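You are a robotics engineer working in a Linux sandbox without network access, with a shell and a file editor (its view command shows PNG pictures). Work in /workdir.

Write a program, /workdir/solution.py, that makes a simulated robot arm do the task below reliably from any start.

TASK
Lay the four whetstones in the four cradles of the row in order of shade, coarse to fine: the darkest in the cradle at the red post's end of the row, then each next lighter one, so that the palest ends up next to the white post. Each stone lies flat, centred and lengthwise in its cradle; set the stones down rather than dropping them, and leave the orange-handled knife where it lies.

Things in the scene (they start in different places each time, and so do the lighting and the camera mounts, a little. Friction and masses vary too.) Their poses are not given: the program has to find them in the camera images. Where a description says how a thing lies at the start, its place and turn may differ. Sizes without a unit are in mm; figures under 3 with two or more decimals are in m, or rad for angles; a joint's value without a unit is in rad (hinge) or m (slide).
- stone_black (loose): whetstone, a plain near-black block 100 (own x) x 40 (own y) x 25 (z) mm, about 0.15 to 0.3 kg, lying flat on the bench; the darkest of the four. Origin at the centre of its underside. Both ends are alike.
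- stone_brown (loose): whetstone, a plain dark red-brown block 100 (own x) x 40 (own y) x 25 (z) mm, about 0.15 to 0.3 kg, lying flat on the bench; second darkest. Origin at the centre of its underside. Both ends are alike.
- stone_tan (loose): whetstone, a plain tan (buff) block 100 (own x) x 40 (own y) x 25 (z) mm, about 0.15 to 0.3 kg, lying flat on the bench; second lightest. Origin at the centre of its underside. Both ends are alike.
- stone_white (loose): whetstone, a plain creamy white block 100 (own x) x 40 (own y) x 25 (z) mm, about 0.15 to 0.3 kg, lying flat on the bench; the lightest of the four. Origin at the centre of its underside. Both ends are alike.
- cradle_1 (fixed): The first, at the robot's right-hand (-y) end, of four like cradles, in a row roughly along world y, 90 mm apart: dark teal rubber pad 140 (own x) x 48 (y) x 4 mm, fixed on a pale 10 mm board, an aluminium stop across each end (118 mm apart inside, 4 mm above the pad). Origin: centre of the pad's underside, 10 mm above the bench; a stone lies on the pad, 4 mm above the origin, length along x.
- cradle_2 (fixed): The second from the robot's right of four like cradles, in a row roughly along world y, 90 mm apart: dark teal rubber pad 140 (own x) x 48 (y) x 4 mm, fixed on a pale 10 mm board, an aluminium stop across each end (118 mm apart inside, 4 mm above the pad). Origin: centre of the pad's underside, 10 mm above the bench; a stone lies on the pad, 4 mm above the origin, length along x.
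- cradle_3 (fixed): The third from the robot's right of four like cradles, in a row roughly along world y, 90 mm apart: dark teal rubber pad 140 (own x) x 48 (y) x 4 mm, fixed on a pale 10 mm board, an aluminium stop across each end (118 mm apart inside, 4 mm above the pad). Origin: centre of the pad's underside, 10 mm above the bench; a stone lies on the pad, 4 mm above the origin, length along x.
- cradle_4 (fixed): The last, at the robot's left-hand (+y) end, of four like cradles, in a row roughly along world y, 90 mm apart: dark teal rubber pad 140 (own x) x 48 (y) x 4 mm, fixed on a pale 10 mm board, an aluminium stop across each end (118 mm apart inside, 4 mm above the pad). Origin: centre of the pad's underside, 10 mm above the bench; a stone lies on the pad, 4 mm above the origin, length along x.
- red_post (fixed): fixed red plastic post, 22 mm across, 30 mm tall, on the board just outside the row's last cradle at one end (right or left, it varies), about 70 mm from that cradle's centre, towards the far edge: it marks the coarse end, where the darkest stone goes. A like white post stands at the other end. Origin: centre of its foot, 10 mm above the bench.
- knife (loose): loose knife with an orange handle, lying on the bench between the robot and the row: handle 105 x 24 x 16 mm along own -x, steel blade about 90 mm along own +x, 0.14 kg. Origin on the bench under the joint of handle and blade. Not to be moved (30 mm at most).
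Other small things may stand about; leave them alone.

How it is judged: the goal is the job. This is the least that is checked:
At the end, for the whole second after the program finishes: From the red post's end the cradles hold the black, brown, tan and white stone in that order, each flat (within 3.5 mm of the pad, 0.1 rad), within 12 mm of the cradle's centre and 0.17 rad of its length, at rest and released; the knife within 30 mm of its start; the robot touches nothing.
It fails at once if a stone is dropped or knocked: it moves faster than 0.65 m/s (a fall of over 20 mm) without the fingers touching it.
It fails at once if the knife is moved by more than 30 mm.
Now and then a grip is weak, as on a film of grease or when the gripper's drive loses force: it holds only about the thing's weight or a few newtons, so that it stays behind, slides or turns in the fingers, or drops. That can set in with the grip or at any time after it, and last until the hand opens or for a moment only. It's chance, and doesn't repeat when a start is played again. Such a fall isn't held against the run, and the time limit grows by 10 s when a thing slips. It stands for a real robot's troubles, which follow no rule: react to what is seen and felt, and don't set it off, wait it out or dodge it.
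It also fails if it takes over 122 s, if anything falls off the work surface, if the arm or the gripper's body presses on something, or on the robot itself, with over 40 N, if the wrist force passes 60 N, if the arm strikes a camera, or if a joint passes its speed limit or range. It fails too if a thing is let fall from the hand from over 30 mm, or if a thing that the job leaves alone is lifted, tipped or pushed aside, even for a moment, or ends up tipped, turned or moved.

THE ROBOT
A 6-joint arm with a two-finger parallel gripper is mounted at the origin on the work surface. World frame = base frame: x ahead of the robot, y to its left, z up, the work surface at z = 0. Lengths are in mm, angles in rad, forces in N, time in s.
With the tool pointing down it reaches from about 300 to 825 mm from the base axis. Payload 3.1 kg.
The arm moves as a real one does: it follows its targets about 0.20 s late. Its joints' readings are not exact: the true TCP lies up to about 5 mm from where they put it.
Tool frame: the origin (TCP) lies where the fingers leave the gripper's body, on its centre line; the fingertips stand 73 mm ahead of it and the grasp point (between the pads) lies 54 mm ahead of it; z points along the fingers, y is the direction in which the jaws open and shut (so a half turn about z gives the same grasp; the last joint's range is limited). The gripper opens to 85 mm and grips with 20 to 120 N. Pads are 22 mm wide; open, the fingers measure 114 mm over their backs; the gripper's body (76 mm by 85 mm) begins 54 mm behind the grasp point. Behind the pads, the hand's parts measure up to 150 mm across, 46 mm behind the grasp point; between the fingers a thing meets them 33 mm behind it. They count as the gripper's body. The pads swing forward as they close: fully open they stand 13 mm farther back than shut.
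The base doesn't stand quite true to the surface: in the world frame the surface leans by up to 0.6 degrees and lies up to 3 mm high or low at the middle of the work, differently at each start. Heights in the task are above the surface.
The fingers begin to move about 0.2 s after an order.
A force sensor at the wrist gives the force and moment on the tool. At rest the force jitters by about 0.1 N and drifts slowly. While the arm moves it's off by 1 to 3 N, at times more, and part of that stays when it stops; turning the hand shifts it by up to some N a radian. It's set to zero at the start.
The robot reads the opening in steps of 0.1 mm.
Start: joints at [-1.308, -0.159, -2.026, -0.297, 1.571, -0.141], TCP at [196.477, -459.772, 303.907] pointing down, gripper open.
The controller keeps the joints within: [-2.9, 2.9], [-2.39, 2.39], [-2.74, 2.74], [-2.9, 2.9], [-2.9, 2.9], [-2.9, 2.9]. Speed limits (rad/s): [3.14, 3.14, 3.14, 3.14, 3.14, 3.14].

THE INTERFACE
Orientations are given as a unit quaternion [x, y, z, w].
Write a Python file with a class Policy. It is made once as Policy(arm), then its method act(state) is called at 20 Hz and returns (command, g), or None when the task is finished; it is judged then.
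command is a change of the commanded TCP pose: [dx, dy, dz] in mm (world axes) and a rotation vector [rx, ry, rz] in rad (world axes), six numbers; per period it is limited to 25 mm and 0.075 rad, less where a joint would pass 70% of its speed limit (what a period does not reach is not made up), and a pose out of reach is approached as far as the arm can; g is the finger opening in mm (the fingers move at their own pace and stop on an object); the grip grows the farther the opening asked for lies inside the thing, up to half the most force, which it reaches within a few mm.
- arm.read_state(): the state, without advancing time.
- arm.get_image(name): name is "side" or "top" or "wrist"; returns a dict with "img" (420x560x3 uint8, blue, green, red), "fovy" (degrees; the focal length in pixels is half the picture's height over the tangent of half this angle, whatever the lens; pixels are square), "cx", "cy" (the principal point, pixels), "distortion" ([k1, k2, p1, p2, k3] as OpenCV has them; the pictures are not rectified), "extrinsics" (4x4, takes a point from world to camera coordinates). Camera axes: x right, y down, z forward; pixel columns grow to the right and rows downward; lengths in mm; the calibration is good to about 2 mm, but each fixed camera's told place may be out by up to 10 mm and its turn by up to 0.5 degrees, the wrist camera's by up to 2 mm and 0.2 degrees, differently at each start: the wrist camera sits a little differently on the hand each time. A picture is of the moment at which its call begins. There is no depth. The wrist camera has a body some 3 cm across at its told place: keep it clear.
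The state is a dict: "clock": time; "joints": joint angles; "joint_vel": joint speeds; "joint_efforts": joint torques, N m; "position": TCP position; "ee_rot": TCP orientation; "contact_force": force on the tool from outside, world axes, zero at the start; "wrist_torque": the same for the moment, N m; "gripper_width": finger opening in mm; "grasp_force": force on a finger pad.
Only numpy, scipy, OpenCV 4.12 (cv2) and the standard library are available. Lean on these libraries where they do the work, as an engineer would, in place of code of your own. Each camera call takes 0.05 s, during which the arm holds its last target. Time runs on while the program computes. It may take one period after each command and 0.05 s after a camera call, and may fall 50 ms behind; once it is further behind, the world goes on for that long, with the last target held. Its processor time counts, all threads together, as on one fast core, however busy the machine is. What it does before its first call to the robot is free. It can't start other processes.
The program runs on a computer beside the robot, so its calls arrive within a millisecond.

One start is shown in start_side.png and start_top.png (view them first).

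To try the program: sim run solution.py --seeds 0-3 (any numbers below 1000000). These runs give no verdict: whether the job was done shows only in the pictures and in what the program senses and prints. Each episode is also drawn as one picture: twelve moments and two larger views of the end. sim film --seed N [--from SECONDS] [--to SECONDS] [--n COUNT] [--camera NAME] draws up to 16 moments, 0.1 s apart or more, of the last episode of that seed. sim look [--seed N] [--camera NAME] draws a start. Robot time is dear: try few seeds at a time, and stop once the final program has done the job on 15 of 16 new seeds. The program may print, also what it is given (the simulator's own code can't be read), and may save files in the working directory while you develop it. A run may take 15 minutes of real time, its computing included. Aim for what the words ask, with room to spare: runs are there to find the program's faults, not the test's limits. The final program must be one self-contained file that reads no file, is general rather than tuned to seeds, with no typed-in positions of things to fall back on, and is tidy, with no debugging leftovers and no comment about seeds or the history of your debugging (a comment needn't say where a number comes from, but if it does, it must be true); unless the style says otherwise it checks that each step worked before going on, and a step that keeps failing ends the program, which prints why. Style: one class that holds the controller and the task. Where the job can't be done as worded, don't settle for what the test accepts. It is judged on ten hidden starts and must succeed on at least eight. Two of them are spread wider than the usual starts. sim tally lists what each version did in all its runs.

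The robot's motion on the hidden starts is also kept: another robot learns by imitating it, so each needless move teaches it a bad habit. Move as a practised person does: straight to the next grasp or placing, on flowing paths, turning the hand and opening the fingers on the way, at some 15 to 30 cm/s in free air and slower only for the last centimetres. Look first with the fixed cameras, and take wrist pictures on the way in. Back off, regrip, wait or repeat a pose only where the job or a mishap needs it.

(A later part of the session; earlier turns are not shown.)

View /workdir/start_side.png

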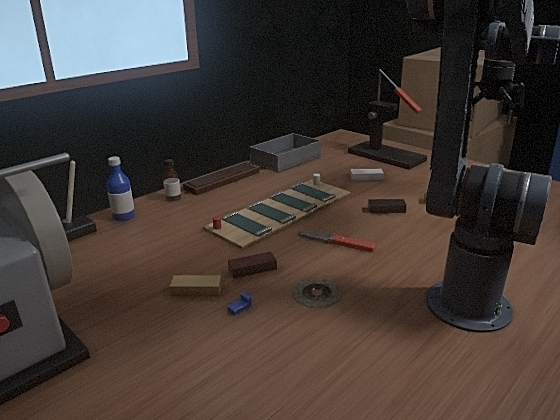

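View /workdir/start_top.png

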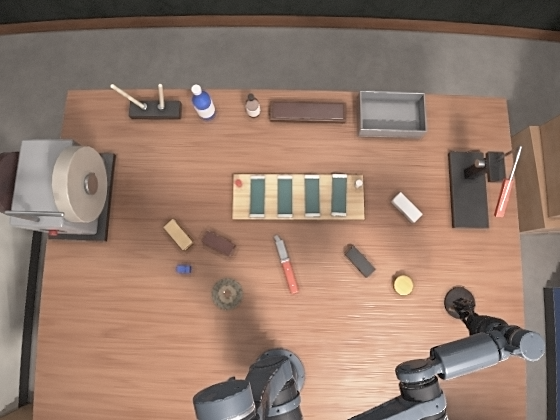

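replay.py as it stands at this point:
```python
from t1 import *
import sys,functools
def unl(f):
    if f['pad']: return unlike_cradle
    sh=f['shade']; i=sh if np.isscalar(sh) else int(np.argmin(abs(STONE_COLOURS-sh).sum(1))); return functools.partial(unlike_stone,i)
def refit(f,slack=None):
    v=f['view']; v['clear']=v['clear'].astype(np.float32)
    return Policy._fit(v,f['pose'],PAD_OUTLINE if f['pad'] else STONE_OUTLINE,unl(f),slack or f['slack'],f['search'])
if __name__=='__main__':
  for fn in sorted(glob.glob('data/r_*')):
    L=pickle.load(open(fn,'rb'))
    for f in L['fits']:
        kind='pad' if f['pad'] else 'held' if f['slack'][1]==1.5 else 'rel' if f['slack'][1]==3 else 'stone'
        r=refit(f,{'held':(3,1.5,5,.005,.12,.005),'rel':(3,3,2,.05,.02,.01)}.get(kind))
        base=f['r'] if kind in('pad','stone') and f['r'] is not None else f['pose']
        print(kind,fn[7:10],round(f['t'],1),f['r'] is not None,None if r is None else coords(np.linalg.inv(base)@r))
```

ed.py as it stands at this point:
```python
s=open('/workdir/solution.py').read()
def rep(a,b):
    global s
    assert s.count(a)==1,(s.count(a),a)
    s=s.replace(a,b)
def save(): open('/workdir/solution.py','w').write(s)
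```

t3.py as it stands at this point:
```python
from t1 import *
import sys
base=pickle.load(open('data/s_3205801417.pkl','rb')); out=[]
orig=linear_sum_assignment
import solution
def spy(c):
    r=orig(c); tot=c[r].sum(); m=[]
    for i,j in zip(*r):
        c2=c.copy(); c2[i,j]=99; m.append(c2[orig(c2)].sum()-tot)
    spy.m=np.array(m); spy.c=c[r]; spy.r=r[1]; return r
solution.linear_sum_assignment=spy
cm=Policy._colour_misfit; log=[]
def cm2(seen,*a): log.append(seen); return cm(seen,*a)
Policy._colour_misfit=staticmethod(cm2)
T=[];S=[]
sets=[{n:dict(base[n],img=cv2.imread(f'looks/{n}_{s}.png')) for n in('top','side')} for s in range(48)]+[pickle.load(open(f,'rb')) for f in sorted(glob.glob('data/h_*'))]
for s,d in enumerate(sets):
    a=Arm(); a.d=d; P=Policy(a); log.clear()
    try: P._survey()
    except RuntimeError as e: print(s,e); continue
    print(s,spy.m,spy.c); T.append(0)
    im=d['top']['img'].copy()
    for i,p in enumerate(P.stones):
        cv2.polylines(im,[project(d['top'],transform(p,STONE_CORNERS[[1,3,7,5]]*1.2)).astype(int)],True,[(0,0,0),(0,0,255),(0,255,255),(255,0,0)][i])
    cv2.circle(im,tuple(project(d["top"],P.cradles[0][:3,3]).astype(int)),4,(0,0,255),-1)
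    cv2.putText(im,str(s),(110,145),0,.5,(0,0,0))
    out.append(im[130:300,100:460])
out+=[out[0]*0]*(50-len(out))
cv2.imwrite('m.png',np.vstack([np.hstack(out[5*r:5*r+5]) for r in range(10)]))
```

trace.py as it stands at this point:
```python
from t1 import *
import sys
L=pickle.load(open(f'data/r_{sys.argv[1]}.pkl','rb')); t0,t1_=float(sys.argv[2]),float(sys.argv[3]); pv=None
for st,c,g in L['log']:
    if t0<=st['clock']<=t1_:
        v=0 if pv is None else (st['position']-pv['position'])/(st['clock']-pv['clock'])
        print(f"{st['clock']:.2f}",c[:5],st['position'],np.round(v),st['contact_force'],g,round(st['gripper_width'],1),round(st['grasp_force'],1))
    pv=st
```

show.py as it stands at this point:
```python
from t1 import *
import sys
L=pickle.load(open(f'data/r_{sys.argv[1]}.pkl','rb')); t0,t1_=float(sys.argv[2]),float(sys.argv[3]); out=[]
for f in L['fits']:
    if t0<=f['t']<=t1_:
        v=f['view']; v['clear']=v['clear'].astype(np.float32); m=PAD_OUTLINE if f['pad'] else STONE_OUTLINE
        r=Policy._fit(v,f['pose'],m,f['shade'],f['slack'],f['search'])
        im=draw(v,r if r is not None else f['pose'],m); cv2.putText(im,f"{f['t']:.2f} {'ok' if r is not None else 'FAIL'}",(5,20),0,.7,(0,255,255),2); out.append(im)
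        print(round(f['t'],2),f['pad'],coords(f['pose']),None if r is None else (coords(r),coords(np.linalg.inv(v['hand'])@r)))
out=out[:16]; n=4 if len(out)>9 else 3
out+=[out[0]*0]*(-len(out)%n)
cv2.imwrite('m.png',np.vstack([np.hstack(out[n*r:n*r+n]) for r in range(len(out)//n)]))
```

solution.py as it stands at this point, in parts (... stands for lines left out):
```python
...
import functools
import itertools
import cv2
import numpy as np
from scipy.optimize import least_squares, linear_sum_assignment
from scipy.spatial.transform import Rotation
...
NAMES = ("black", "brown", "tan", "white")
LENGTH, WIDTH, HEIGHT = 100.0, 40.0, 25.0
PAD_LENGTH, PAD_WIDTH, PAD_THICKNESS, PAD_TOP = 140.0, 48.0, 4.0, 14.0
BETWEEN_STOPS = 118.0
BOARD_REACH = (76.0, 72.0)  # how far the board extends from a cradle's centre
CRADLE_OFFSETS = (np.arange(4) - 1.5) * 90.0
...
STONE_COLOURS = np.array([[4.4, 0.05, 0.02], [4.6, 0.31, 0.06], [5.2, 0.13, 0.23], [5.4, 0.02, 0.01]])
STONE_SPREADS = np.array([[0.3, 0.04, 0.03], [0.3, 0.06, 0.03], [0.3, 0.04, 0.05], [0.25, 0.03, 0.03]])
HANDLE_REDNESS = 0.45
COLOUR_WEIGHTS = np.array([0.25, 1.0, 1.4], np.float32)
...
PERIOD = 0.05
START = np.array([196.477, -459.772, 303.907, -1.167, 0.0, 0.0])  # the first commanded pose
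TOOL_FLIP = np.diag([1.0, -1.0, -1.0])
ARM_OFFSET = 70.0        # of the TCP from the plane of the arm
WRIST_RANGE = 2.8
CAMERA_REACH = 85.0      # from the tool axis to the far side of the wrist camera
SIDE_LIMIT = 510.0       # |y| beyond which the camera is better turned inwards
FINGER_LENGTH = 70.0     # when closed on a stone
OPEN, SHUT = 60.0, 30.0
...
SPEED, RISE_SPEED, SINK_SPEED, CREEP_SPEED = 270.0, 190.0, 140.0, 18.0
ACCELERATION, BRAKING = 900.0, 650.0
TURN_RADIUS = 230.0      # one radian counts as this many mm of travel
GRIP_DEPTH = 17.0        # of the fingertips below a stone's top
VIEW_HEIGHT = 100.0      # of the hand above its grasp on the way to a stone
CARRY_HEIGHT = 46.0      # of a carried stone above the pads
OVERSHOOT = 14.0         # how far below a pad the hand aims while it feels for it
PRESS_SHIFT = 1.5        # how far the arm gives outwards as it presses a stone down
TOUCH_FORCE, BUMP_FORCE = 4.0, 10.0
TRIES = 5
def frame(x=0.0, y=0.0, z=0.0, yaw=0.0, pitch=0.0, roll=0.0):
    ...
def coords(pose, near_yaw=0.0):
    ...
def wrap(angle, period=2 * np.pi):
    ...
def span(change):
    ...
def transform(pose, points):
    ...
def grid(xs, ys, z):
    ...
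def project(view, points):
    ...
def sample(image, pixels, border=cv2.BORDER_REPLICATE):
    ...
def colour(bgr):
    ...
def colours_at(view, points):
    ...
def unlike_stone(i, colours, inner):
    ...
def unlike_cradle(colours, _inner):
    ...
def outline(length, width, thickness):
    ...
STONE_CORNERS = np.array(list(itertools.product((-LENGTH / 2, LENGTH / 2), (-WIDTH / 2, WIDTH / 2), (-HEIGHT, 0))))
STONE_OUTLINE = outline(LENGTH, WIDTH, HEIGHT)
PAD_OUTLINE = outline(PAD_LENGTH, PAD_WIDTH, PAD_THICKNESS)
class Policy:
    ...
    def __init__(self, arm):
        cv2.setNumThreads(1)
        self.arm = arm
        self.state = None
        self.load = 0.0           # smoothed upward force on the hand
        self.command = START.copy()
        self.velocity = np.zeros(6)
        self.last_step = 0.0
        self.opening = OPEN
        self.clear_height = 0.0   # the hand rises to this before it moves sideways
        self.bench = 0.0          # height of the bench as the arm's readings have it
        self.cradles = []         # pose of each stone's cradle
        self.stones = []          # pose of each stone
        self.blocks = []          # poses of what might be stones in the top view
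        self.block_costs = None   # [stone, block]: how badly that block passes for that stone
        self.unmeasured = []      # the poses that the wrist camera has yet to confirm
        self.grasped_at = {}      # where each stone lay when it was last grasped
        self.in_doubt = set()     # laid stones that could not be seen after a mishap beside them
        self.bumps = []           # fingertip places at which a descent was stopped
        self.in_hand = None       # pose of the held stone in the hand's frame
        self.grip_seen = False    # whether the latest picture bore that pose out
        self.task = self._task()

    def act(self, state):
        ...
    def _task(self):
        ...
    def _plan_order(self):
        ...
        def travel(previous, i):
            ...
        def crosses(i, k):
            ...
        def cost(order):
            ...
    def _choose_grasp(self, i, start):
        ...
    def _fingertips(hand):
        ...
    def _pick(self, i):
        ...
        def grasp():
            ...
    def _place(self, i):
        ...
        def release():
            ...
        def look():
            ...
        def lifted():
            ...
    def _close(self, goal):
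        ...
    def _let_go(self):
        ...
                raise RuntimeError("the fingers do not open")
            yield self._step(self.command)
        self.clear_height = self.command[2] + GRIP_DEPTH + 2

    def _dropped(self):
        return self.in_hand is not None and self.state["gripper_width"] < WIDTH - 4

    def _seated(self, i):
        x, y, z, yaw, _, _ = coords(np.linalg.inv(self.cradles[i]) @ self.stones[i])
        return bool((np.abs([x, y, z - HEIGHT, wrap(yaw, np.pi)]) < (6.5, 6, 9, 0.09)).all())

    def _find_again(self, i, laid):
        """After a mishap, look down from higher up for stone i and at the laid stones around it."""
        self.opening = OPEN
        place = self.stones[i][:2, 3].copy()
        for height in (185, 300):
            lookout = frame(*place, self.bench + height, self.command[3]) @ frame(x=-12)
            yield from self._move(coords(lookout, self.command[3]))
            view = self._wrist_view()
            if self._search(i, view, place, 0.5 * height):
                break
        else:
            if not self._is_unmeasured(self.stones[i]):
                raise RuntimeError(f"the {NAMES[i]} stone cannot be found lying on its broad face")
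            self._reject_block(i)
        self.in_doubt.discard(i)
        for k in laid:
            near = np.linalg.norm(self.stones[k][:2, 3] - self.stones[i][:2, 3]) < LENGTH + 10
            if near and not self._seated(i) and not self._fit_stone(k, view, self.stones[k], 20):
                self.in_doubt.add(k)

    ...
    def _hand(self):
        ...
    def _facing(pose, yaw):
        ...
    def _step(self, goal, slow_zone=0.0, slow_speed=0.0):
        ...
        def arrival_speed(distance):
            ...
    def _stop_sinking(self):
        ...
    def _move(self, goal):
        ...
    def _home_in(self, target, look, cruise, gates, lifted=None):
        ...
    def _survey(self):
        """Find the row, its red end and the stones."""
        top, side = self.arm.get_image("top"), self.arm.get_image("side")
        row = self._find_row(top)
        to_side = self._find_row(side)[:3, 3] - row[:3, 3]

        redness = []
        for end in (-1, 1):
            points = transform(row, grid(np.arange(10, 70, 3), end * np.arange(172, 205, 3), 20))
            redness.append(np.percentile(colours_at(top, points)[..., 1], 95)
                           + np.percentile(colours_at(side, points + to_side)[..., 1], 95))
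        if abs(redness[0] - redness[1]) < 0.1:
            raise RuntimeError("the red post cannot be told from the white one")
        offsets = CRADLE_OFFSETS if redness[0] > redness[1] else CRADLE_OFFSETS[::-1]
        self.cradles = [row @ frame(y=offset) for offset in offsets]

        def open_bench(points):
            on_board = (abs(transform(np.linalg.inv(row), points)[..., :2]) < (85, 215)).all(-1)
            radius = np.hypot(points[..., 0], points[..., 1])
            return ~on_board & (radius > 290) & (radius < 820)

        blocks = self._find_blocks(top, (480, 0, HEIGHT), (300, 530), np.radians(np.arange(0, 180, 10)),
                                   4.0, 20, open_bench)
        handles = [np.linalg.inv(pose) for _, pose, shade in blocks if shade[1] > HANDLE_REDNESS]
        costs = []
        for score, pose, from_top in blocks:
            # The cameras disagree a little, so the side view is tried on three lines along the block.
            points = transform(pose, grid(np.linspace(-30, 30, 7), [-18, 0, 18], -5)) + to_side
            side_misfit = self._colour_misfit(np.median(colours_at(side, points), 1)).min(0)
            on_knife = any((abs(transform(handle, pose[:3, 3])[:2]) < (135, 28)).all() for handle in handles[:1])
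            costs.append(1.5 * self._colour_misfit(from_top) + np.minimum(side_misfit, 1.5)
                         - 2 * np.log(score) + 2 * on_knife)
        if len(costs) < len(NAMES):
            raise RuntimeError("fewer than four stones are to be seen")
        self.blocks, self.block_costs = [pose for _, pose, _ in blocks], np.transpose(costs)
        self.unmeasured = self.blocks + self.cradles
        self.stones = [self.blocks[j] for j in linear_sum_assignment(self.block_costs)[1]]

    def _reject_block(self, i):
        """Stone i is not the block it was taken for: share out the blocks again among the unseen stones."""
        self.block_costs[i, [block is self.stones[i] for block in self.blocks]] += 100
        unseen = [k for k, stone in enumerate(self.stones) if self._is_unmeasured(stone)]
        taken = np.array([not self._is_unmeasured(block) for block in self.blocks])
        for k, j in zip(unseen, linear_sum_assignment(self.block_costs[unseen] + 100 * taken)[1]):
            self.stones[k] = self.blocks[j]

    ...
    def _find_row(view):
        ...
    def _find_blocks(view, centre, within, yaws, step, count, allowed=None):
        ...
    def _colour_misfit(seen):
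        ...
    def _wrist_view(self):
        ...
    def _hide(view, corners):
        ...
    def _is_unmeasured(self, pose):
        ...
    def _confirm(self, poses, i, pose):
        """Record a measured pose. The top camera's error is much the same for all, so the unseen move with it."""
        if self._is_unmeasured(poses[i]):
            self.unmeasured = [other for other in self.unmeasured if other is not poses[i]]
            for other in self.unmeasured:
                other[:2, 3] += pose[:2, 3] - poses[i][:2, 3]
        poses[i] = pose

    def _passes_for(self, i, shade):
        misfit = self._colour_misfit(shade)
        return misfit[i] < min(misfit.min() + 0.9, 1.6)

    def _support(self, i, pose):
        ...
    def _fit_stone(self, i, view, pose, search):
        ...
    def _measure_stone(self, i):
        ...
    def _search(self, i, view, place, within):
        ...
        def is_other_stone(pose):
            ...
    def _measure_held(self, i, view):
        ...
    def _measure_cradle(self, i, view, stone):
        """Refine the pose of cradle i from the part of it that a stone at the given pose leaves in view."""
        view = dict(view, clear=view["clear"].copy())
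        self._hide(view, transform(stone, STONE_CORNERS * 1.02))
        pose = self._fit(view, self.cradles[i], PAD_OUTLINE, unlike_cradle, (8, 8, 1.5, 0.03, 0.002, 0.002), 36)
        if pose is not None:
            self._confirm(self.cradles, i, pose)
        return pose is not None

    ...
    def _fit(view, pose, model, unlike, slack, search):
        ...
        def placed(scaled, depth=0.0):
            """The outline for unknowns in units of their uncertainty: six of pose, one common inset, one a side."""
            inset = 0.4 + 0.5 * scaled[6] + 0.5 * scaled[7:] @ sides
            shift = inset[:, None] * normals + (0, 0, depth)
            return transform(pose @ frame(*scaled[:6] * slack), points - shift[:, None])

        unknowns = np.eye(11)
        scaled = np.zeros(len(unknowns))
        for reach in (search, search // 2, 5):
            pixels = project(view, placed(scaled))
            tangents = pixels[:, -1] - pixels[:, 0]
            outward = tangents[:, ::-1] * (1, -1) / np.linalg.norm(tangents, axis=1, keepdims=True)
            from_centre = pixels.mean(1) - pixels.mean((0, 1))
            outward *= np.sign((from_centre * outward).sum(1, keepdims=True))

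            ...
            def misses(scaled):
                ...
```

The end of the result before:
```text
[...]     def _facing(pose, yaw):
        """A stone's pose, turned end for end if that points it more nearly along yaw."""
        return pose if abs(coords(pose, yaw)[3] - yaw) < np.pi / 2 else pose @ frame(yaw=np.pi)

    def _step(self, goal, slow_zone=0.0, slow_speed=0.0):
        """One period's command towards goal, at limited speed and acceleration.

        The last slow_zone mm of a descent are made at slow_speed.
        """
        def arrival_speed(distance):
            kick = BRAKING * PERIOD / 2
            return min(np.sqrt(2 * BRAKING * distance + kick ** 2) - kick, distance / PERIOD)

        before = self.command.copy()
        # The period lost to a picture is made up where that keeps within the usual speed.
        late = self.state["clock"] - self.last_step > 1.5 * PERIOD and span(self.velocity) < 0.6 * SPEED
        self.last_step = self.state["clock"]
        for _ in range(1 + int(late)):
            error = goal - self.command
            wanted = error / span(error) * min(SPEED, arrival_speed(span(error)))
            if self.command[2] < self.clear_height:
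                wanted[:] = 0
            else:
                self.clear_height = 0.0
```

```bash
cd /workdir; cat > show3.py <<'E'
from replay import *
L=pickle.load(open(f'data/r_{sys.argv[1]}.pkl','rb')); t0,t1_=float(sys.argv[2]),float(sys.argv[3]); out=[]
for f in L['fits']:
    if t0<=f['t']<=t1_ and (f['pad'] or len(sys.argv)>4):
        r=refit(f); v=f['view']; im=draw(v,r if r is not None else f['pose'],PAD_OUTLINE if f['pad'] else STONE_OUTLINE); cv2.putText(im,f"{f['t']:.2f} {'ok' if r is not None else 'FAIL'}",(5,20),0,.7,(0,255,255),2); out.append(im)
        print(round(f['t'],2),coords(f['pose']),None if r is None else coords(r))
out=out[:9]; out+=[out[0]*0]*(-len(out)%3)
cv2.imwrite('m.png',np.vstack([np.hstack(out[3*r:3*r+3]) for r in range(len(out)//3)]))
E
python3 show3.py 893604281 4 13
cat > cols.py <<'E'
from replay import *
C=[[] for _ in range(4)]
for fn in glob.glob('data/r_*')+glob.glob('old/r_*'):
    L=pickle.load(open(fn,'rb'))
    for f in L['fits']:
        if not f['pad'] and f['slack'][0]>=5 and f['slack'][1]>=5 and f['r'] is not None:
            i=unl(f).args[0]
            if '4096058370' in fn and i<2: i=1-i
            C[i].append(np.median(colours_at(f['view'],transform(f['r'],grid(np.arange(-40,41,8),[-10,0,10],0))),(0,1)))
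pickle.dump(C,open('cols.pkl','wb'))
for i,c in enumerate(C):
    c=np.array(c); m=Policy._colour_misfit(c); print(NAMES[i],len(c),c.min(0),np.median(c,0),c.max(0),'own max',m[:,i].max().round(2),'min excess of others',(m-m[:,i:i+1]).min(0))
E
python3 cols.py
```

View /workdir/m.png

```text
4.59 [644.93 -58.75  14.73   0.1    0.     0.  ] [652.9  -60.74  14.92   0.13  -0.     0.  ]
4.99 [652.9  -60.74  14.92   0.13  -0.     0.  ] [653.45 -60.69  15.1    0.13  -0.     0.  ]
6.04 [653.45 -60.69  15.1    0.13  -0.     0.  ] [653.54 -60.66  15.32   0.13  -0.     0.  ]
10.59 [625.26 118.85  13.43   0.1    0.     0.  ] None
10.74 [625.26 118.85  13.43   0.1    0.     0.  ] None
10.89 [625.26 118.85  13.43   0.1    0.     0.  ] None
10.99 [625.26 118.85  13.43   0.1    0.     0.  ] None
11.09 [625.26 118.85  13.43   0.1    0.     0.  ] None
11.19 [625.26 118.85  13.43   0.1    0.     0.  ] None
12.09 [625.26 118.85  13.43   0.1    0.     0.  ] None
black 33 [ 4.43  0.   -0.01] [4.58 0.01 0.  ] [4.82 0.02 0.01] own max 0.54 min excess of others [0.   0.72 1.28 0.46]
brown 42 [ 4.54  0.07 -0.01] [4.73 0.23 0.03] [5.08 0.26 0.05] own max 0.72 min excess of others [-0.01  0.    0.68  0.1 ]
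tan 27 [5.03 0.1  0.17] [5.15 0.12 0.2 ] [5.19 0.12 0.22] own max 0.38 min excess of others [1.86 1.57 0.   1.96]
white 28 [ 5.1  0.  -0. ] [5.3  0.01 0.  ] [5.37 0.01 0.01] own max 0.4 min excess of others [0.13 0.65 1.04 0.  ]
```

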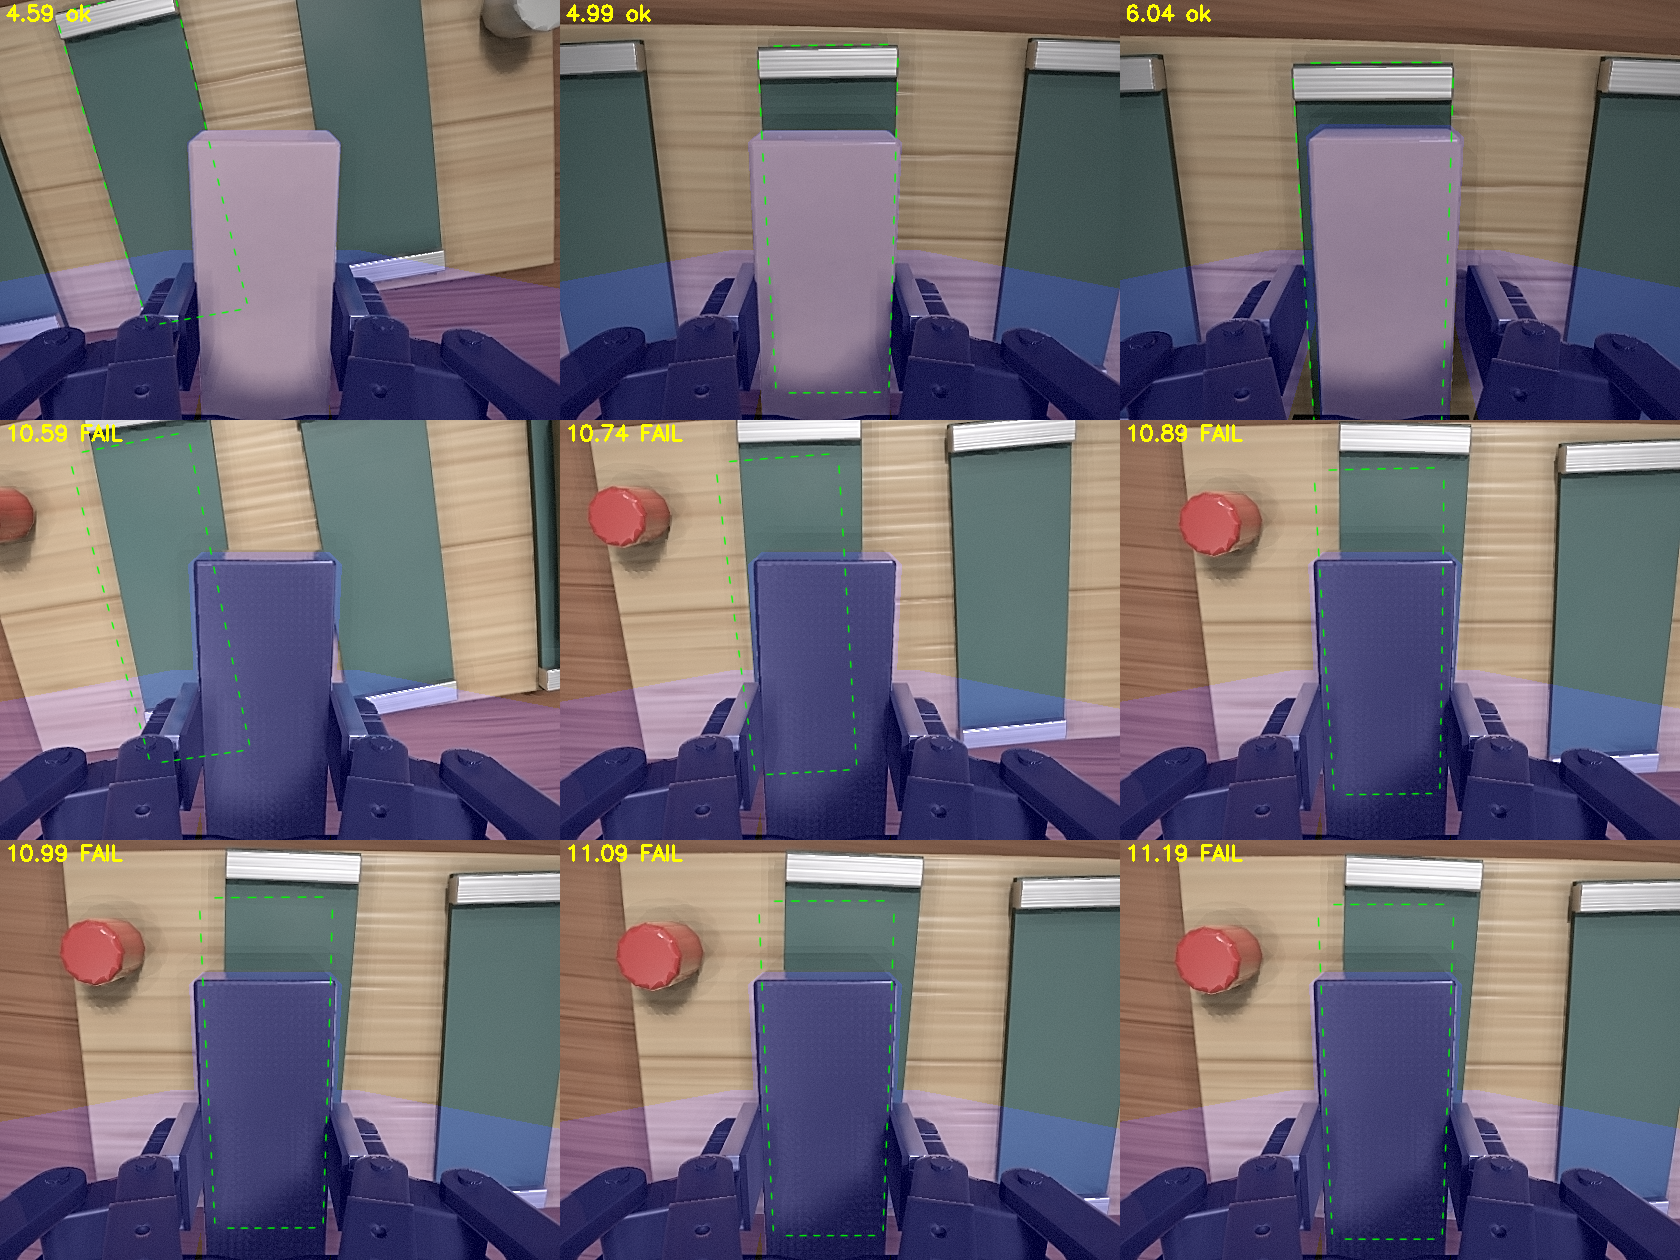

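```bash
cd /workdir; cat > t7.py <<'E'
from replay import *
E0=[];E1=[]
for fn in sorted(glob.glob('data/r_*')+glob.glob('old/r_[234]*')):
    if 'old/r_326' in fn: continue
    L=pickle.load(open(fn,'rb')); a=Arm(); a.d=L['fixed']; P=Policy(a); P._survey(); top=dict(a.d['top'],clear=np.ones((420,560),np.float32))
    T=[f['r'] for f in L['fits'] if f['pad'] and f['r'] is not None]; e0=[];e1=[]
    for c in P.cradles:
        t=[x for x in T if np.linalg.norm(x[:2,3]-c[:2,3])<40]
        if not t: continue
        r=P._fit(top,c,PAD_OUTLINE,unlike_cradle,(8,8,.1,.03,.001,.001),8)
        if r is None: print('none'); r=c
        e0.append((coords(t[-1])-coords(c))[[0,1,3]]); e1.append((coords(t[-1])-coords(r))[[0,1,3]])
    e0=np.array(e0);e1=np.array(e1); print(fn,e0.mean(0),np.ptp(e0,axis=0),'|',e1.mean(0),np.ptp(e1,axis=0))
    S=[f['r'] for f in L['fits'] if f['slack'][1]==8 and not f['pad'] and f['r'] is not None]
    print('      stones',*[next((x[:2,3]-s[:2,3]-e1.mean(0)[:2] for x in S if np.linalg.norm(x[:2,3]-s[:2,3])<40),None) for s in P.stones])
E
python3 t7.py
```

```text
data/r_1377159383.pkl [ 3.13 -5.17  0.03] [3.26 6.71 0.06] | [-2.86 -2.67  0.01] [0.25 1.09 0.02]
      stones [5.31 6.02] [ 1.31 -1.98] [-2.09  1.85] [-5.24  0.04]
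data/r_2026780129.pkl [-4.25  1.67 -0.01] [8.34 5.54 0.05] | [-4.82  0.72 -0.01] [1.48 2.05 0.01]
      stones [0.5  1.41] [-1.09  0.99] [0.07 0.25] [ 0.95 -1.24]
data/r_3191222361.pkl [-9.97 -8.58 -0.02] [7.75 5.05 0.05] | [-10.8   -9.54  -0.01] [0.79 0.48 0.01]
      stones [-0.05  3.33] [-4.07  2.96] [-2.24  3.41] [ 4.12 -2.16]
data/r_3266026491.pkl [  4.05 -13.42  -0.01] [3.25 5.43 0.03] | [  3.65 -13.41  -0.  ] [1.24 0.17 0.01]
      stones [ 0.84 -0.42] [4.68 2.35] [ 0.99 -0.65] [-1.31 -2.24]
data/r_4096058370.pkl [ 9.49 -8.92 -0.06] [14.38  7.17  0.06] | [ 8.45 -8.71 -0.01] [0.58 0.75 0.01]
      stones [-2.81 -2.37] [-1.02 -2.06] [-0.65 -1.59] [ 1.29 -2.28]
data/r_725552236.pkl [-3.5   5.94  0.  ] [4.59 4.38 0.09] | [-3.82  7.08 -0.01] [0.9  2.46 0.02]
      stones [ 4.56 -0.68] [-1.85  1.59] [1.12 2.11] [-0.17  8.09]
data/r_893604281.pkl [16.11 -5.72  0.  ] [7.65 4.23 0.09] | [ 4.04 -6.19 -0.  ] [0.55 2.07 0.03]
      stones [-0.67  2.77] [2.73 1.59] [0.18 4.19] [ 3.62 -1.98]
old/r_2333469301.pkl [-6.68  6.09  0.01] [8.96 3.46 0.08] | [-6.19  5.89 -0.01] [1.93 2.04 0.02]
      stones [3.77 0.7 ] [ 2.87 -0.25] [ 3.59 -1.92] [ 2.19 -0.53]
old/r_3205801417.pkl [-11.23  -2.48   0.01] [7.88 8.6  0.07] | [-12.14  -1.16   0.  ] [2.36 2.42 0.02]
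      stones [ 0.56 -0.85] [2.59 1.25] [ 0.24 -5.05] [5.63 3.13]
old/r_3387392858.pkl [2.16 0.2  0.  ] [5.28 3.38 0.04] | [ 3.57 -0.05  0.01] [2.35 0.86 0.01]
      stones [ 3.12 -3.28] [ 3.03 -1.34] [-0.23 -3.39] [0.25 1.14]
old/r_4114453180.pkl [-16.59  -1.86  -0.01] [4.99 1.21 0.06] | [-16.09  -1.85  -0.01] [1.09 2.51 0.02]
      stones [-1.49 -1.21] [ 2.52 -5.6 ] [ 6.24 -2.83] [4.97 3.05]
```

```bash
cd /workdir; python3 - <<'E'
from ed import *
rep('''        row = self._find_row(top)
        to_side = self._find_row(side)[:3, 3] - row[:3, 3]
''','''        top = dict(top, clear=np.ones(top["img"].shape[:2], np.float32))
        row = self._find_row(top)
        cradles = [self._sharpen(top, row @ frame(y=y), PAD_OUTLINE, unlike_cradle) for y in CRADLE_OFFSETS]
        row[:3, 3] = np.mean([cradle[:3, 3] for cradle in cradles], 0)
        to_side = self._find_row(side)[:3, 3] - row[:3, 3]
''')
rep('''        offsets = CRADLE_OFFSETS if redness[0] > redness[1] else CRADLE_OFFSETS[::-1]
        self.cradles = [row @ frame(y=offset) for offset in offsets]
''','''        self.cradles = cradles if redness[0] > redness[1] else cradles[::-1]
''')
rep('''    def _reject_block(self''','''    def _sharpen(self, view, pose, model, unlike):
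        """A level pose refined by the edges in a fixed camera's picture, if they are plain enough."""
        fitted = self._fit(view, pose, model, unlike, (8, 8, 0.1, 0.03, 0.001, 0.001), 8)
        return pose if fitted is None else fitted

    def _reject_block(self''')
rep('''            for other in self.unmeasured:
                other[:2, 3] += pose[:2, 3] - poses[i][:2, 3]
''','''            self.corrections += 1
            for other in self.unmeasured:
                other[:2, 3] += (pose[:2, 3] - poses[i][:2, 3]) / self.corrections
''')
rep('''"""Record a measured pose. The top camera's error is much the same for all, so the unseen move with it."""''','''"""Record a measured pose. The top camera errs much alike for all, so the unseen move by the mean error."""''')
rep('''        self.grasped_at = {}''','''        self.corrections = 0      # how many it has confirmed
        self.grasped_at = {}''')
rep("0.03, 0.002, 0.002), 36)","0.03, 0.002, 0.002), 50)")
rep("for reach in (search, search // 2, 5):","for reach in (search, search // 3 + 3, 5):")
rep("misfit.min() + 0.9, 1.6","misfit.min() + 0.55, 1.6")
rep('''    def _seated(self, i):
''','''    def _seated(self, i):
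        """Whether the wrist camera has seen stone i centred and lengthwise in its cradle."""
        if self._is_unmeasured(self.cradles[i]):
            return False
''')
rep('''        self.in_doubt.discard(i)
''','''        self.in_doubt.discard(i)
        if self._is_unmeasured(self.cradles[i]):
            self._measure_cradle(i, view, self.stones[i])
''')
save()
E
cat > t8.py <<'E'
from replay import *
A=[];B=[]
for fn in sorted(glob.glob('data/r_*')+glob.glob('old/r_[234]*')):
    L=pickle.load(open(fn,'rb')); a=Arm(); a.d=L['fixed']; P=Policy(a); t=time.time(); P._survey(); t=time.time()-t; top=dict(a.d['top'],clear=np.ones((420,560),np.float32))
    S=[f['r'] for f in L['fits'] if f['slack'][1]==8 and not f['pad'] and f['r'] is not None]; e0=[];e1=[]
    for i,s in enumerate(P.stones):
        x=[x for x in S if np.linalg.norm(x[:2,3]-s[:2,3])<40][1]; r=P._sharpen(top,s,STONE_OUTLINE,functools.partial(unlike_stone,i))
        e0.append(x[:2,3]-s[:2,3]); e1.append(x[:2,3]-r[:2,3])
    A.append(e0-np.mean(e0,0)); B.append(e1-np.mean(e1,0))
print(t,np.std(A),np.abs(A).max(),np.std(B),np.abs(B).max())
n=0
for fn in sorted(glob.glob('data/r_*')):
    for f in pickle.load(open(fn,'rb'))['fits']:
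        if f['pad']: f['search']=50
        r=refit(f); n+=1
        if (r is None)!=(f['r'] is None) or (r is not None and abs(r-f['r'])[:3,3].max()>2): print(fn,round(f['t'],2),f['pad'],f['slack'],f['r'] is not None, None if r is None else coords(r), None if f['r'] is None else coords(f['r']))
print(n)
E
python3 t8.py; python3 t3.py | awk '{gsub(/[][]/," "); m=$2; for(i=3;i<=5;i++) if($i<m) m=$i; printf "%s:%s ",$1,m}'
```

View /workdir/m.png

```text
0.20875024795532227 2.018594384589247 5.4532679695920905 2.0068155799127845 5.194498493119426
data/r_893604281.pkl 10.89 True (8, 8, 1.5, 0.03, 0.002, 0.002) False [641.37 113.02  13.68   0.07  -0.    -0.  ] None
data/r_893604281.pkl 10.99 True (8, 8, 1.5, 0.03, 0.002, 0.002) False [641.93 113.56  13.68   0.06  -0.    -0.  ] None
data/r_893604281.pkl 11.09 True (8, 8, 1.5, 0.03, 0.002, 0.002) False [642.02 113.57  13.68   0.06  -0.    -0.  ] None
data/r_893604281.pkl 11.19 True (8, 8, 1.5, 0.03, 0.002, 0.002) False [641.95 113.58  13.69   0.06  -0.    -0.  ] None
317
0:2.01 1:2.01 2:3.36 3:3.31 4:2.12 5:3.55 6:2.7 7:3.36 8:3.12 9:2.87 10:2.94 11:1.64 12:1.87 13:3.4 14:2.89 15:1.76 16:3.05 17:0.82 18:2.8 19:2.87 20:2.72 21:3.33 22:3.53 23:2.94 24:3.14 25:2.74 26:3.52 27:3.07 28:2.65 29:2.19 30:3.66 31:3.02 32:3.33 33:3.86 34:2.37 35:3.22 36:3.36 37:3.36 38:2.33 39:1.85 40:3.04 41:3.05 42:3.03 43:3.4 44:3.48 45:1.91 46:3.89 47:3.27 48:1.78 49:3.16
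```

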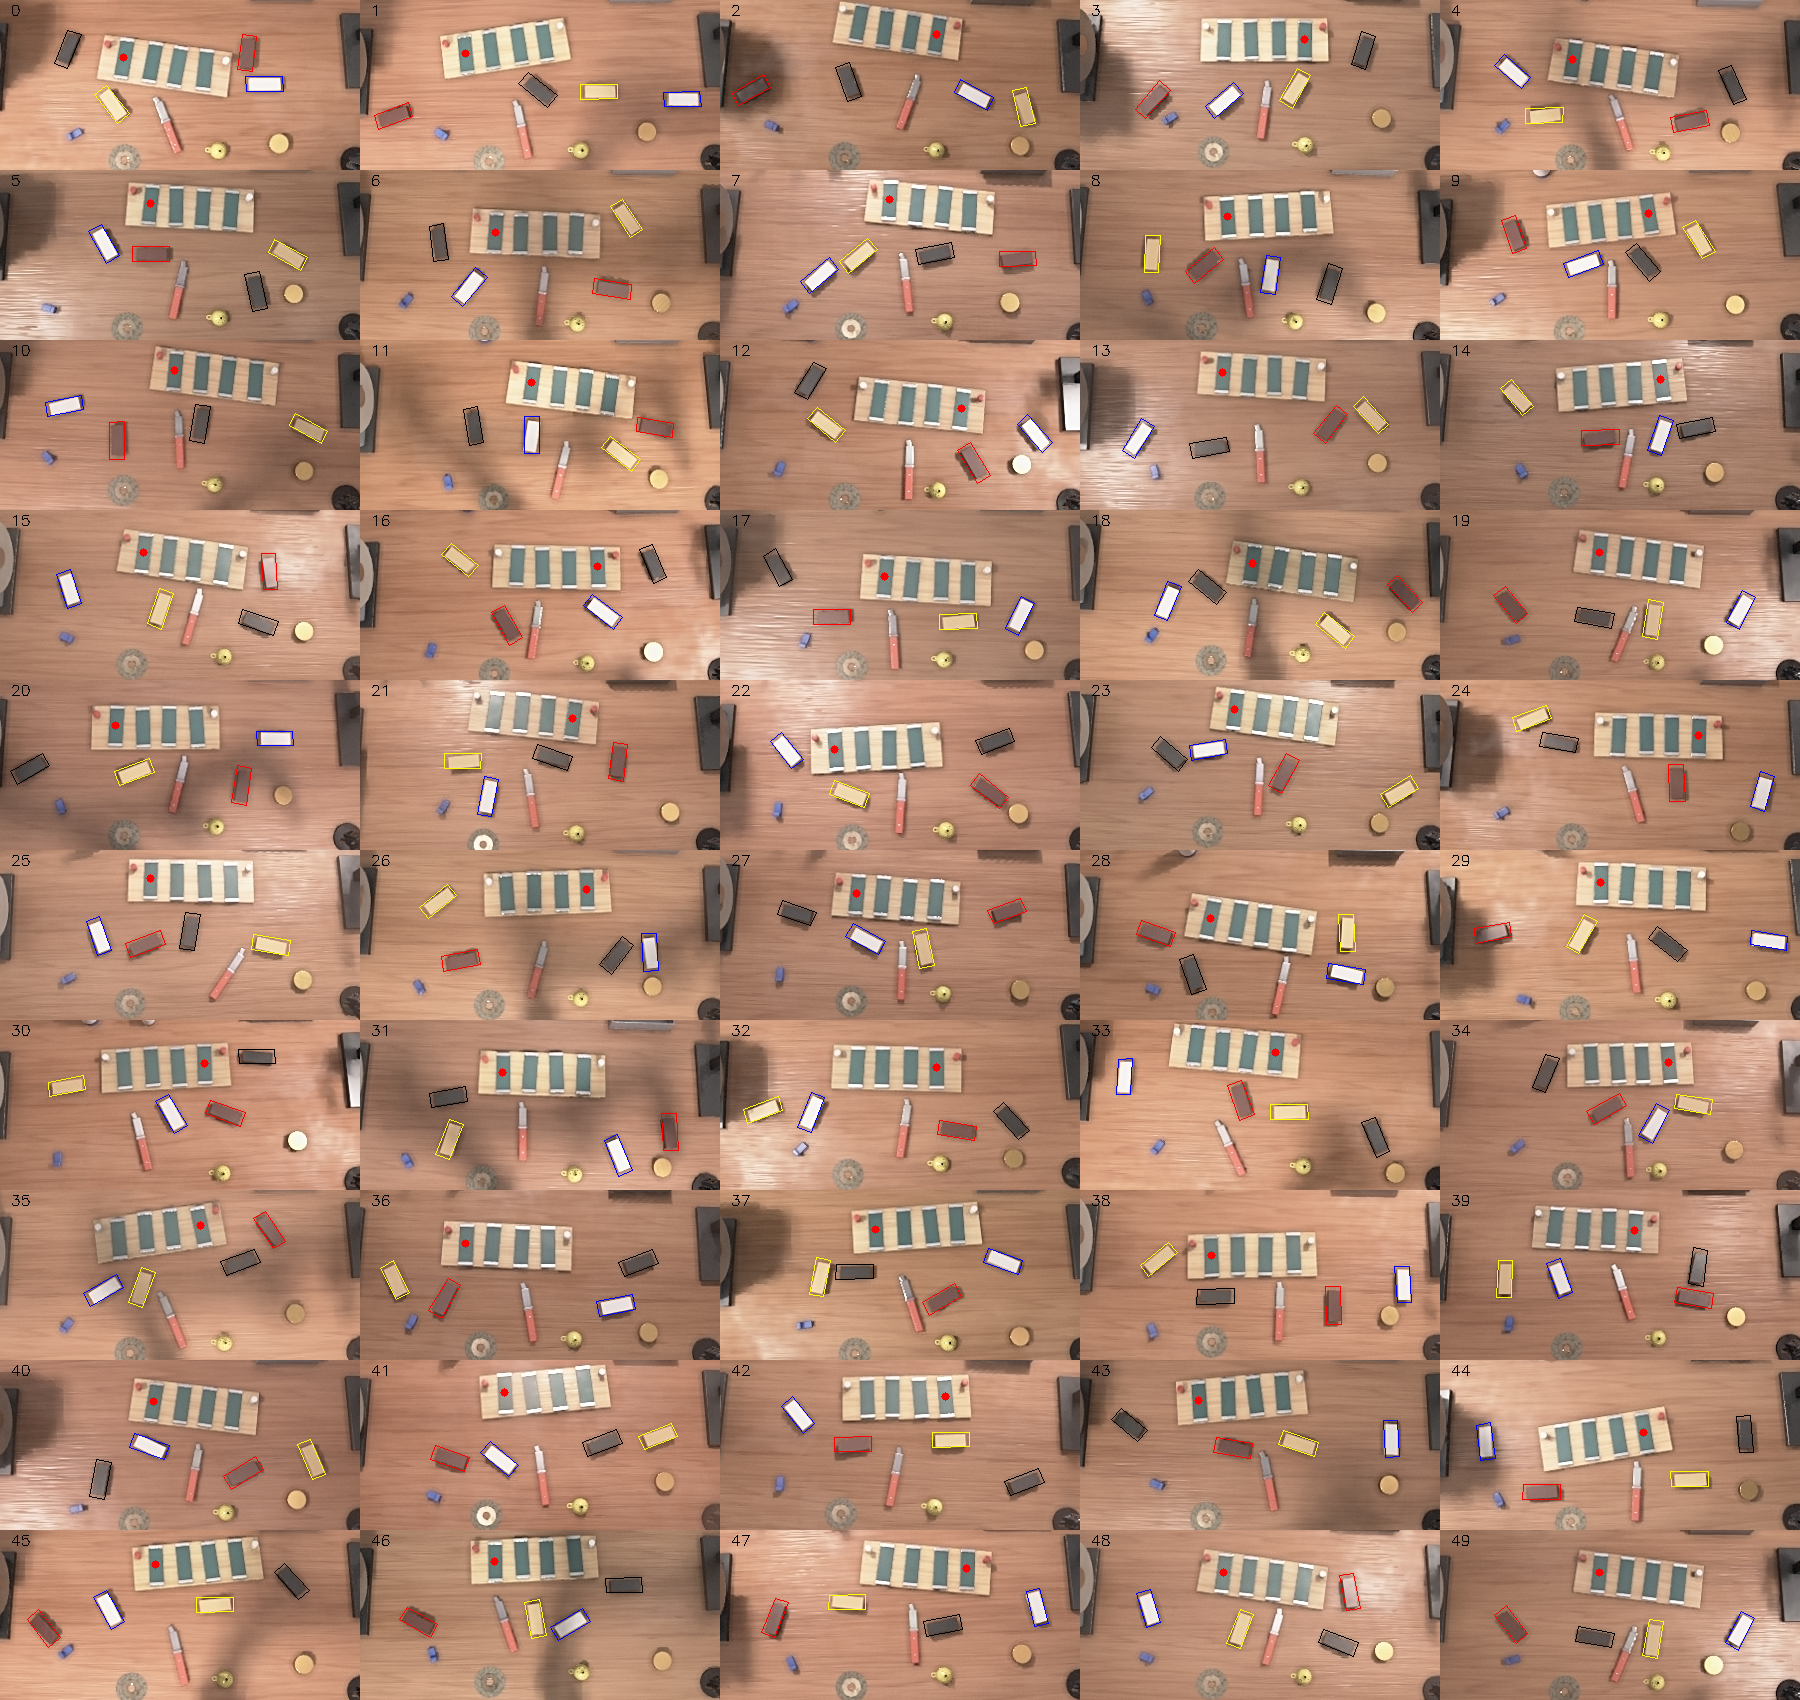

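```bash
cd /workdir; python3 - <<'E'
from ed import *
rep("self._sharpen(top, row @ frame(y=y), PAD_OUTLINE, unlike_cradle)","self._find_cradle(top, row @ frame(y=y))")
rep('''    def _sharpen(self, view, pose, model, unlike):
        """A level pose refined by the edges in a fixed camera's picture, if they are plain enough."""
        fitted = self._fit(view, pose, model, unlike, (8, 8, 0.1, 0.03, 0.001, 0.001), 8)
''','''    def _find_cradle(self, view, pose):
        """The pose of one cradle, which may sit a little out of line with its place in the row."""
        view = dict(view, clear=np.ones(view["img"].shape[:2], np.float32))
        fitted = self._fit(view, pose, PAD_OUTLINE, unlike_cradle, (8, 8, 0.1, 0.03, 0.001, 0.001), 8)
''')
rep('''        top = dict(top, clear=np.ones(top["img"].shape[:2], np.float32))
''','')
save()
E
cat solution.py tail.py inject2.py > devi.py; sim run devi.py --seeds 17; cat solution.py tail.py > dev.py; sim run dev.py --seeds 41; awk 'length>120{print FILENAME": "FNR}' solution.py; sed -n 425,510p solution.py
```

```text
seed 17: stopped at 25.42 s: the arm or the gripper's body pressed on something with over 40 N (gripper body/arm wrist3 on grinder_c2) (25.42 s, 0.22 s of it while the program computed)
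  peaks (forces smoothed over 0.04 s; joint_speed as a share of its limit): {'wrist_N': 42.81, 'joint_speed': 0.54}
  printed:
    5.0 white from [ 417.83 -376.34   21.77    2.68] inhand [ -0.53   0.1  -54.25   0.  ] touch dz 1.0 rel [ 0.44 -1.4  25.44  0.17]
    10.9 tan from [ 391.52 -172.57   24.3     1.69] inhand [ -0.18   0.45 -54.25   0.  ] touch dz -0.1 rel [ 1.29 -1.46 23.95  0.49]
    16.9 black from [399.16 230.66  25.34   1.64] inhand [  1.27  -0.44 -54.32   0.  ] touch dz -1.4 rel [ 0.37 -0.35 22.65  0.68]
    The brown stone is not where it was thought to be.
      t=20.02 fit failed pad=False slack=(8, 8, 3, 0.1, 0.003, 0.003)
      t=20.02 fit failed pad=False slack=(8, 8, 3, 0.1, 0.003, 0.003)
      t=20.02 fit failed pad=False slack=(8, 8, 3, 0.1, 0.003, 0.003)
      t=20.02 fit failed pad=False slack=(8, 8, 3, 0.1, 0.003, 0.003)
      t=20.02 fit failed pad=False slack=(8, 8, 3, 0.1, 0.003, 0.003)
      t=21.12 fit failed pad=True slack=(8, 8, 1.5, 0.03, 0.002, 0.002)
      t=23.17 fit failed pad=False slack=(8, 8, 3, 0.1, 0.003, 0.003)
seed 17 drawn, picture: /workdir/pics/film_19_17.png
1 run
seed 41: ran (25.13 s, 0.23 s of it while the program computed)
  peaks (forces smoothed over 0.04 s; joint_speed as a share of its limit): {'wrist_N': 8.34, 'joint_speed': 0.28}
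  printed:
    6.0 tan from [ 495.03 -387.89   25.75    1.9 ] inhand [ -0.05  -0.27 -53.94   0.  ] touch dz -3.0 rel [-0.18 -3.4  22.42 -0.09]
    12.0 black from [ 472.53 -205.01   24.63    1.92] inhand [ -0.73  -0.04 -54.5    0.  ] touch dz -3.3 rel [ 0.35 -2.92 21.41 -0.43]
    17.5 brown from [422.77 284.93  24.72   1.27] inhand [ -1.64  -0.17 -54.53   0.  ] touch dz 2.2 rel [ 0.52 -1.47 26.03 -0.28]
    23.0 white from [419.3  125.8   24.63   0.92] inhand [ -1.58  -0.13 -54.45   0.  ] touch dz 2.4 rel [-1.52 -1.26 27.59  0.03]
    All four stones lie in their cradles.
    key 893604281
seed 41 drawn, picture: /workdir/pics/film_20_41.png
1 run
        for _ in range(1 + int(late)):
            error = goal - self.command
            wanted = error / span(error) * min(SPEED, arrival_speed(span(error)))
            if self.command[2] < self.clear_height:
                wanted[:] = 0
            else:
                self.clear_height = 0.0
            limit = RISE_SPEED
            if error[2] < 0:
                limit = min(SINK_SPEED, slow_speed + arrival_speed(max(-error[2] - slow_zone, 0)))
            wanted[2] = np.sign(error[2]) * min(limit, arrival_speed(abs(error[2])))
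            change = wanted - self.velocity
            most = ACCELERATION * PERIOD
            vertical = np.clip(change[2], -most, most)
            change *= min(1, most / span(change))
            change[2] = vertical
            self.velocity += change
            self.command += self.velocity * PERIOD
        turn = Rotation.from_euler("ZYX", self.command[3:]) * Rotation.from_euler("ZYX", before[3:]).inv()
        return np.r_[self.command[:3] - before[:3], turn.as_rotvec()], self.opening

    def _stop_sinking(self):
        """The command that takes back the part of the descent that the lagging arm has yet to make."""
        rise = np.clip(self.state["position"][2] + 1 - self.command[2], 0, 20)
        self.command[2] += rise
        self.velocity[:] = 0
        return np.array([0, 0, rise, 0, 0, 0]), self.opening

    def _move(self, goal):
        """Go to goal, and let the arm catch up."""
        while span(goal - self.command) > 0.5 or abs(goal[2] - self.command[2]) > 0.5:
            yield self._step(goal)
        for _ in range(6):
            yield self._step(goal)
        if np.linalg.norm(self.state["position"] - goal[:3]) > 12:
            self.command = coords(self._hand(), goal[3])  # not all that was commanded was made

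    def _home_in(self, target, look, cruise, gates, lifted=None):
        """Arc over to target() and start down to it, calling look() on the way in to refine it.

        The hand cruises that far above the target. It stays gates[0] above it until it has sighted it,
        and gates[1] until a look from straight overhead has confirmed it, which returns True.
        lifted() is called once, just after taking off.
        """
        start = self.command.copy()
        look_within, sighted, attempts, stalled = 55, False, 0, 0
        while attempts < 4 and not self._dropped():
            goal = target()
            hand = coords(self._hand(), goal[3])
            if lifted and hand[2] > start[2] + 20:
                lifted()
                lifted = None
            elif span(goal - hand) < look_within and not self.clear_height:
                overhead, found = span(goal - hand) < 7, look()
                goal = target()
                if found and overhead and span(goal - hand) < 7:
                    return True
                sighted |= found
                attempts += overhead
                look_within = 7 if found or look_within < 55 else 25

            to_go = span(goal - self.command)
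            share_left = min(to_go / span(goal - start), 1)
            level = goal[2] + cruise + share_left * max(start[2] - goal[2] - cruise, 0)
            waypoint = goal.copy()
            waypoint[2] = min(level, goal[2] + gates[sighted] + cruise * to_go / 40)
            if sighted and to_go < 20:
                waypoint[2] = min(waypoint[2], max(self.command[2], goal[2] + gates[True]))  # no climbing back
            waypoint[2] = max(waypoint[2], self.clear_height + 1)
            stalled = stalled + 1 if to_go < 1 else 0
            if stalled > 15:
                # The arm has not made all that was commanded: carry on from where it is.
                self.command, stalled, attempts = hand, 0, attempts + 1
            yield self._step(waypoint)
        return False

    # ---------------------------------------------------------------------------- the fixed cameras

    def _survey(self):
        """Find the row, its red end and the stones."""
        top, side = self.arm.get_image("top"), self.arm.get_image("side")
        row = self._find_row(top)
        cradles = [self._find_cradle(top, row @ frame(y=y)) for y in CRADLE_OFFSETS]
        row[:3, 3] = np.mean([cradle[:3, 3] for cradle in cradles], 0)
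        to_side = self._find_row(side)[:3, 3] - row[:3, 3]
```

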